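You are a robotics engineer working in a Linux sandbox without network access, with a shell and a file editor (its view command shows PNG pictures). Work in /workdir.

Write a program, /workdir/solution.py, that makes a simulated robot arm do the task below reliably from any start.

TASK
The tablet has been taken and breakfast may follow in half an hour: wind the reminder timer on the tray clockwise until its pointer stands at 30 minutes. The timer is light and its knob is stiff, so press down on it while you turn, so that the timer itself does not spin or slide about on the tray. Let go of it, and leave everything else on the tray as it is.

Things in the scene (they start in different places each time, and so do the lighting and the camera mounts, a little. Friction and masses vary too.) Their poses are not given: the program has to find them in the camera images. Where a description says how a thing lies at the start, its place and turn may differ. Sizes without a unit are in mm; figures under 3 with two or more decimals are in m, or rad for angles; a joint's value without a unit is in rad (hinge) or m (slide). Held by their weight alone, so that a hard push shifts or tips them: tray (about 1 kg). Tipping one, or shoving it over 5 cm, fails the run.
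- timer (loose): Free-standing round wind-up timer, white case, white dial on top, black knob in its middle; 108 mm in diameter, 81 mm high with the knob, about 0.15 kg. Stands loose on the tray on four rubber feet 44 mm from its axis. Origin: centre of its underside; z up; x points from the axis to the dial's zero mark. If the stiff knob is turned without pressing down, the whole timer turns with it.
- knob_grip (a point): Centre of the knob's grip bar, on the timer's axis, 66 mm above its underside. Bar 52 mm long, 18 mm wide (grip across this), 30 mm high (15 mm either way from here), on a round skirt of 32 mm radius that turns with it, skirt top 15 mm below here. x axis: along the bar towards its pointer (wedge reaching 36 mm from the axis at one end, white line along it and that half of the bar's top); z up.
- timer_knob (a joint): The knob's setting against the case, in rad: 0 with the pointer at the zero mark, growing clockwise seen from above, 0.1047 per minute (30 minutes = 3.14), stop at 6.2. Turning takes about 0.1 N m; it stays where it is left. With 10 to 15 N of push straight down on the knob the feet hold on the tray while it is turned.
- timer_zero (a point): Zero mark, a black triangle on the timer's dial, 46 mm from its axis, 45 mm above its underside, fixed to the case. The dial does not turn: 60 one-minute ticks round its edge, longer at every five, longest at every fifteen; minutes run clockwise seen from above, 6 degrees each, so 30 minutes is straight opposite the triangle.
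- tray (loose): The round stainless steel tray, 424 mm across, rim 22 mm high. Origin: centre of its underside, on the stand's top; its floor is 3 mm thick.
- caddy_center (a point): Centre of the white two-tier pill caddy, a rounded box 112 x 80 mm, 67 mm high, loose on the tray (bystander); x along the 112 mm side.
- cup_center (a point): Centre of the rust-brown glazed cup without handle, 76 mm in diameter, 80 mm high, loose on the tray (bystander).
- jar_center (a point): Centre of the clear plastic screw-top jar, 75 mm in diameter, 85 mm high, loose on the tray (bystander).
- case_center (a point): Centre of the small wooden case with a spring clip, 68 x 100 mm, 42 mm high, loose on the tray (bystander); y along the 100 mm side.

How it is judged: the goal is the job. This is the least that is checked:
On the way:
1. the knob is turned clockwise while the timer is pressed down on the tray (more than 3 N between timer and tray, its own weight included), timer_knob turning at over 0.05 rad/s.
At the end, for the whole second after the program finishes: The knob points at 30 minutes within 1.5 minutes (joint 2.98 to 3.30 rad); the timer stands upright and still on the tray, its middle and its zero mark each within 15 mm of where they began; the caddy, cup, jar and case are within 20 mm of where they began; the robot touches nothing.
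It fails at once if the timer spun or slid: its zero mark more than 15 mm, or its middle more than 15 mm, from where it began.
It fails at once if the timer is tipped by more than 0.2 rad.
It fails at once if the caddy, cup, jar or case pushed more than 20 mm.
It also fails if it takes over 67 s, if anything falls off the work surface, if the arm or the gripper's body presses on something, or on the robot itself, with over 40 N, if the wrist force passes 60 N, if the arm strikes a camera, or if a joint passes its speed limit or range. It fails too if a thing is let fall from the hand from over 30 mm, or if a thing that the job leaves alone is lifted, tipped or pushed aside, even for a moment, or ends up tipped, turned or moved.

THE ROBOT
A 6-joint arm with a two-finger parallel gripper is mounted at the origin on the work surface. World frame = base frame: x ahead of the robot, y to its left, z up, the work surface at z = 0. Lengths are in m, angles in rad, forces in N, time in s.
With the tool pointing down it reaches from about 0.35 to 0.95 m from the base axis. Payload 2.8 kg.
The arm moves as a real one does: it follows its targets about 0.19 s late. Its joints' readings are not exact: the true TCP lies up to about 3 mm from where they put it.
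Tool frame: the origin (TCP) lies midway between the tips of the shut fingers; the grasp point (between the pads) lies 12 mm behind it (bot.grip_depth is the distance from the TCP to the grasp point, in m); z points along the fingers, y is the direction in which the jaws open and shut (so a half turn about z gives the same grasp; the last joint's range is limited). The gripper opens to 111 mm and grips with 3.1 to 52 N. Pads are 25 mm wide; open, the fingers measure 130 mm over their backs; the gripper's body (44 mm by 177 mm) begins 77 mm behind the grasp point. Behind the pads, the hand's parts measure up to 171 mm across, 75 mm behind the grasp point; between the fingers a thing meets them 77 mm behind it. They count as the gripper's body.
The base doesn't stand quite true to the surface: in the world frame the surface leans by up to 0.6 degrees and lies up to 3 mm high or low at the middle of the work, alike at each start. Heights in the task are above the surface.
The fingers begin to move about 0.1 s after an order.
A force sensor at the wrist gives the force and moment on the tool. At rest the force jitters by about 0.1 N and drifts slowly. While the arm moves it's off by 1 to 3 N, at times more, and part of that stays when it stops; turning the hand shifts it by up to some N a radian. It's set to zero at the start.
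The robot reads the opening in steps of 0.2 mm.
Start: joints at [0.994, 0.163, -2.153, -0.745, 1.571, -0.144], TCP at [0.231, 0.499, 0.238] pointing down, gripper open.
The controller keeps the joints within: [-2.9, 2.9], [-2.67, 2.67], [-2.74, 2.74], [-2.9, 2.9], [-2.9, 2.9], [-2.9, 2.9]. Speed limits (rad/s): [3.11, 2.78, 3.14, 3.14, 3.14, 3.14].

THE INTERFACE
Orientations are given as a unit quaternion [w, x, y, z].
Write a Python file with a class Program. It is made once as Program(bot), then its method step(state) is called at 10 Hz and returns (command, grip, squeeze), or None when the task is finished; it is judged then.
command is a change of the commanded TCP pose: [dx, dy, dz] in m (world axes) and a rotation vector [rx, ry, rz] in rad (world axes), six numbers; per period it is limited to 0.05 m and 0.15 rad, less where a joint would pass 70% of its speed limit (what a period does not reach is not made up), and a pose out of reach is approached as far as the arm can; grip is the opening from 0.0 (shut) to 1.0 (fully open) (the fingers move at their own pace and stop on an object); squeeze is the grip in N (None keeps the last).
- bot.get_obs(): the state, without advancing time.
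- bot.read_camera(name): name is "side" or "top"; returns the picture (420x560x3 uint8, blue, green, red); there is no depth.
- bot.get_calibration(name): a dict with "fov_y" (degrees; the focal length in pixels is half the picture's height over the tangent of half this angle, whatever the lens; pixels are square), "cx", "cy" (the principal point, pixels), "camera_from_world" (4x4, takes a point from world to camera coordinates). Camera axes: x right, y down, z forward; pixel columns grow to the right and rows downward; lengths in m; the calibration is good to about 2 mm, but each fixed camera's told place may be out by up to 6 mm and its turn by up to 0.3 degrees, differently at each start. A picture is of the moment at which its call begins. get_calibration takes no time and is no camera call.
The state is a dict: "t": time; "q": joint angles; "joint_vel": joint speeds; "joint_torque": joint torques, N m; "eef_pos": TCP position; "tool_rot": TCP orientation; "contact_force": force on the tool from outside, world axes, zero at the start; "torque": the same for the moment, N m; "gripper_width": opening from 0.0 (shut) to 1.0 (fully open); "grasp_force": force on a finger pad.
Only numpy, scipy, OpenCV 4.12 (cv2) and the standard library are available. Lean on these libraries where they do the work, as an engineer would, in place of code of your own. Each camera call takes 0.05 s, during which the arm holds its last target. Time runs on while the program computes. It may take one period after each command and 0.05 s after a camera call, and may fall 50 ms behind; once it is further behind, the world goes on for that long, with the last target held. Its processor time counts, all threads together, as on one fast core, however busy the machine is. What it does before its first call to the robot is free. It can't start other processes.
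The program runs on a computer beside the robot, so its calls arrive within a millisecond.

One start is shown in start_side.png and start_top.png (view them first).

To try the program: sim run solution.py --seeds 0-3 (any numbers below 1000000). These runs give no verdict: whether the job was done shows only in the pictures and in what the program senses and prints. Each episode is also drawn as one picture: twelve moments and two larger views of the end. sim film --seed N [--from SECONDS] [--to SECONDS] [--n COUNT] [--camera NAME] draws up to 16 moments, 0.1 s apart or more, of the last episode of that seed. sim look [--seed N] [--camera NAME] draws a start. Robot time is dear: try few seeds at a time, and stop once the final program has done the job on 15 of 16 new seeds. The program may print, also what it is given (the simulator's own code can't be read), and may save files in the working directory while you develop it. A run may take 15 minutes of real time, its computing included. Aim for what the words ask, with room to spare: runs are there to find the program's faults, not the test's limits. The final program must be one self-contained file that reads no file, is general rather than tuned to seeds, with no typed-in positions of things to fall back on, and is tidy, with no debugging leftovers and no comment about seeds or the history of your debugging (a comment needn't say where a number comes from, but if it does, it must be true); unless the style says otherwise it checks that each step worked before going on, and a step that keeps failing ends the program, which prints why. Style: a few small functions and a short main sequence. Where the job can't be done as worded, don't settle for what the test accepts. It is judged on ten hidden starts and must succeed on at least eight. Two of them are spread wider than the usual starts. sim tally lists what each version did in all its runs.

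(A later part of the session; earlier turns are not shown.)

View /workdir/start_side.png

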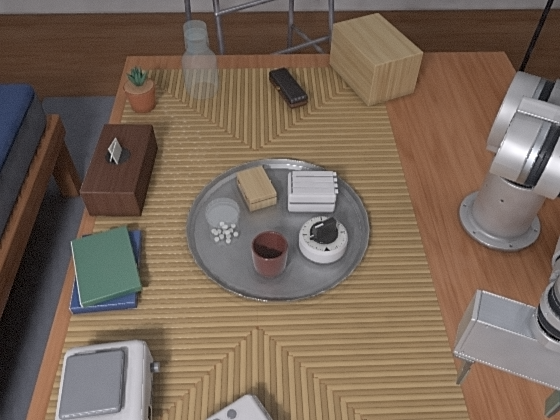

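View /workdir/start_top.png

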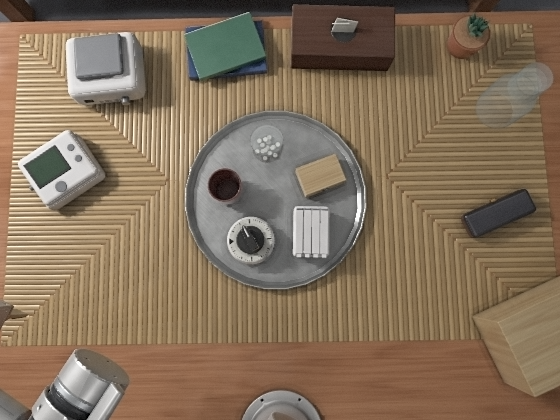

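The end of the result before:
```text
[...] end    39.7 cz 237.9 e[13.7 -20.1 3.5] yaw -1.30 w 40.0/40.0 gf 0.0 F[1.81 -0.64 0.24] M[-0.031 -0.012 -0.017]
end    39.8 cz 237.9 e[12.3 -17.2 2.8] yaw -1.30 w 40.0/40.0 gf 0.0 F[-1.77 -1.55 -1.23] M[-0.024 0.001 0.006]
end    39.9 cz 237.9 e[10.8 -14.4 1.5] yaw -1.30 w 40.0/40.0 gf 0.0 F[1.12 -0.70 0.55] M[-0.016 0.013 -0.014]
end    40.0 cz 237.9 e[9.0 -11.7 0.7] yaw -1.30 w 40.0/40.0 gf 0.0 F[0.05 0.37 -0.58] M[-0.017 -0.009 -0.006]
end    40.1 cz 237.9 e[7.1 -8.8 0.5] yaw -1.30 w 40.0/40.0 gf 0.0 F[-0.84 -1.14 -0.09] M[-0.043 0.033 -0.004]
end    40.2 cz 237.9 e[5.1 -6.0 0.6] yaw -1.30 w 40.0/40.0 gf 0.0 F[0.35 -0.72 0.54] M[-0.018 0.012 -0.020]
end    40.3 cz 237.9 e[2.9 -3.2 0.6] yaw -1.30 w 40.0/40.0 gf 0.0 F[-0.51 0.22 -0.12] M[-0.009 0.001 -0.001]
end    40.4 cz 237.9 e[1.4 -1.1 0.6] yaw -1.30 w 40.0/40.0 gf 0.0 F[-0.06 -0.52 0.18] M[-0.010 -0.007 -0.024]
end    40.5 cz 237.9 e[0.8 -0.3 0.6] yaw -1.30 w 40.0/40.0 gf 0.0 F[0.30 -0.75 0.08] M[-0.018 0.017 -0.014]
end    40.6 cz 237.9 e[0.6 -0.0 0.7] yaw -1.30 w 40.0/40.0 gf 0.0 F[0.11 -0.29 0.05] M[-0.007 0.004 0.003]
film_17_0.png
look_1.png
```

View /workdir/pics/film_17_0.png

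```bash
cd /workdir; sim film --seed 0 --from 8.5 --to 35.5 --n 6 --camera side; sim film --seed 0 --from 12 --to 35.5 --n 4 --camera foo
```

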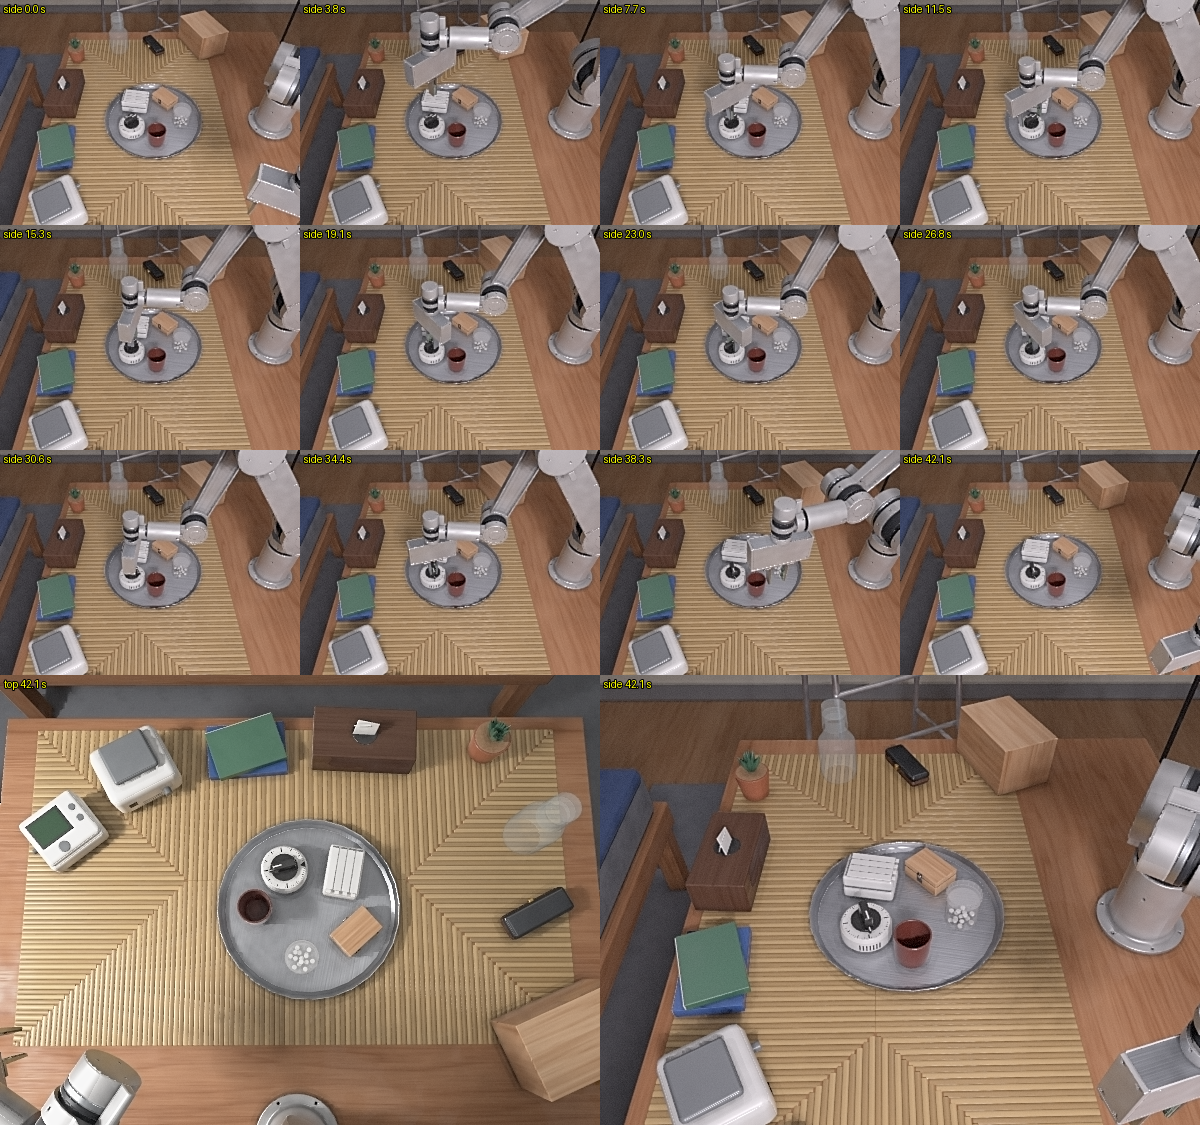

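```text
picture: /workdir/pics/part_0_0.png
refused: cameras: side, top
```

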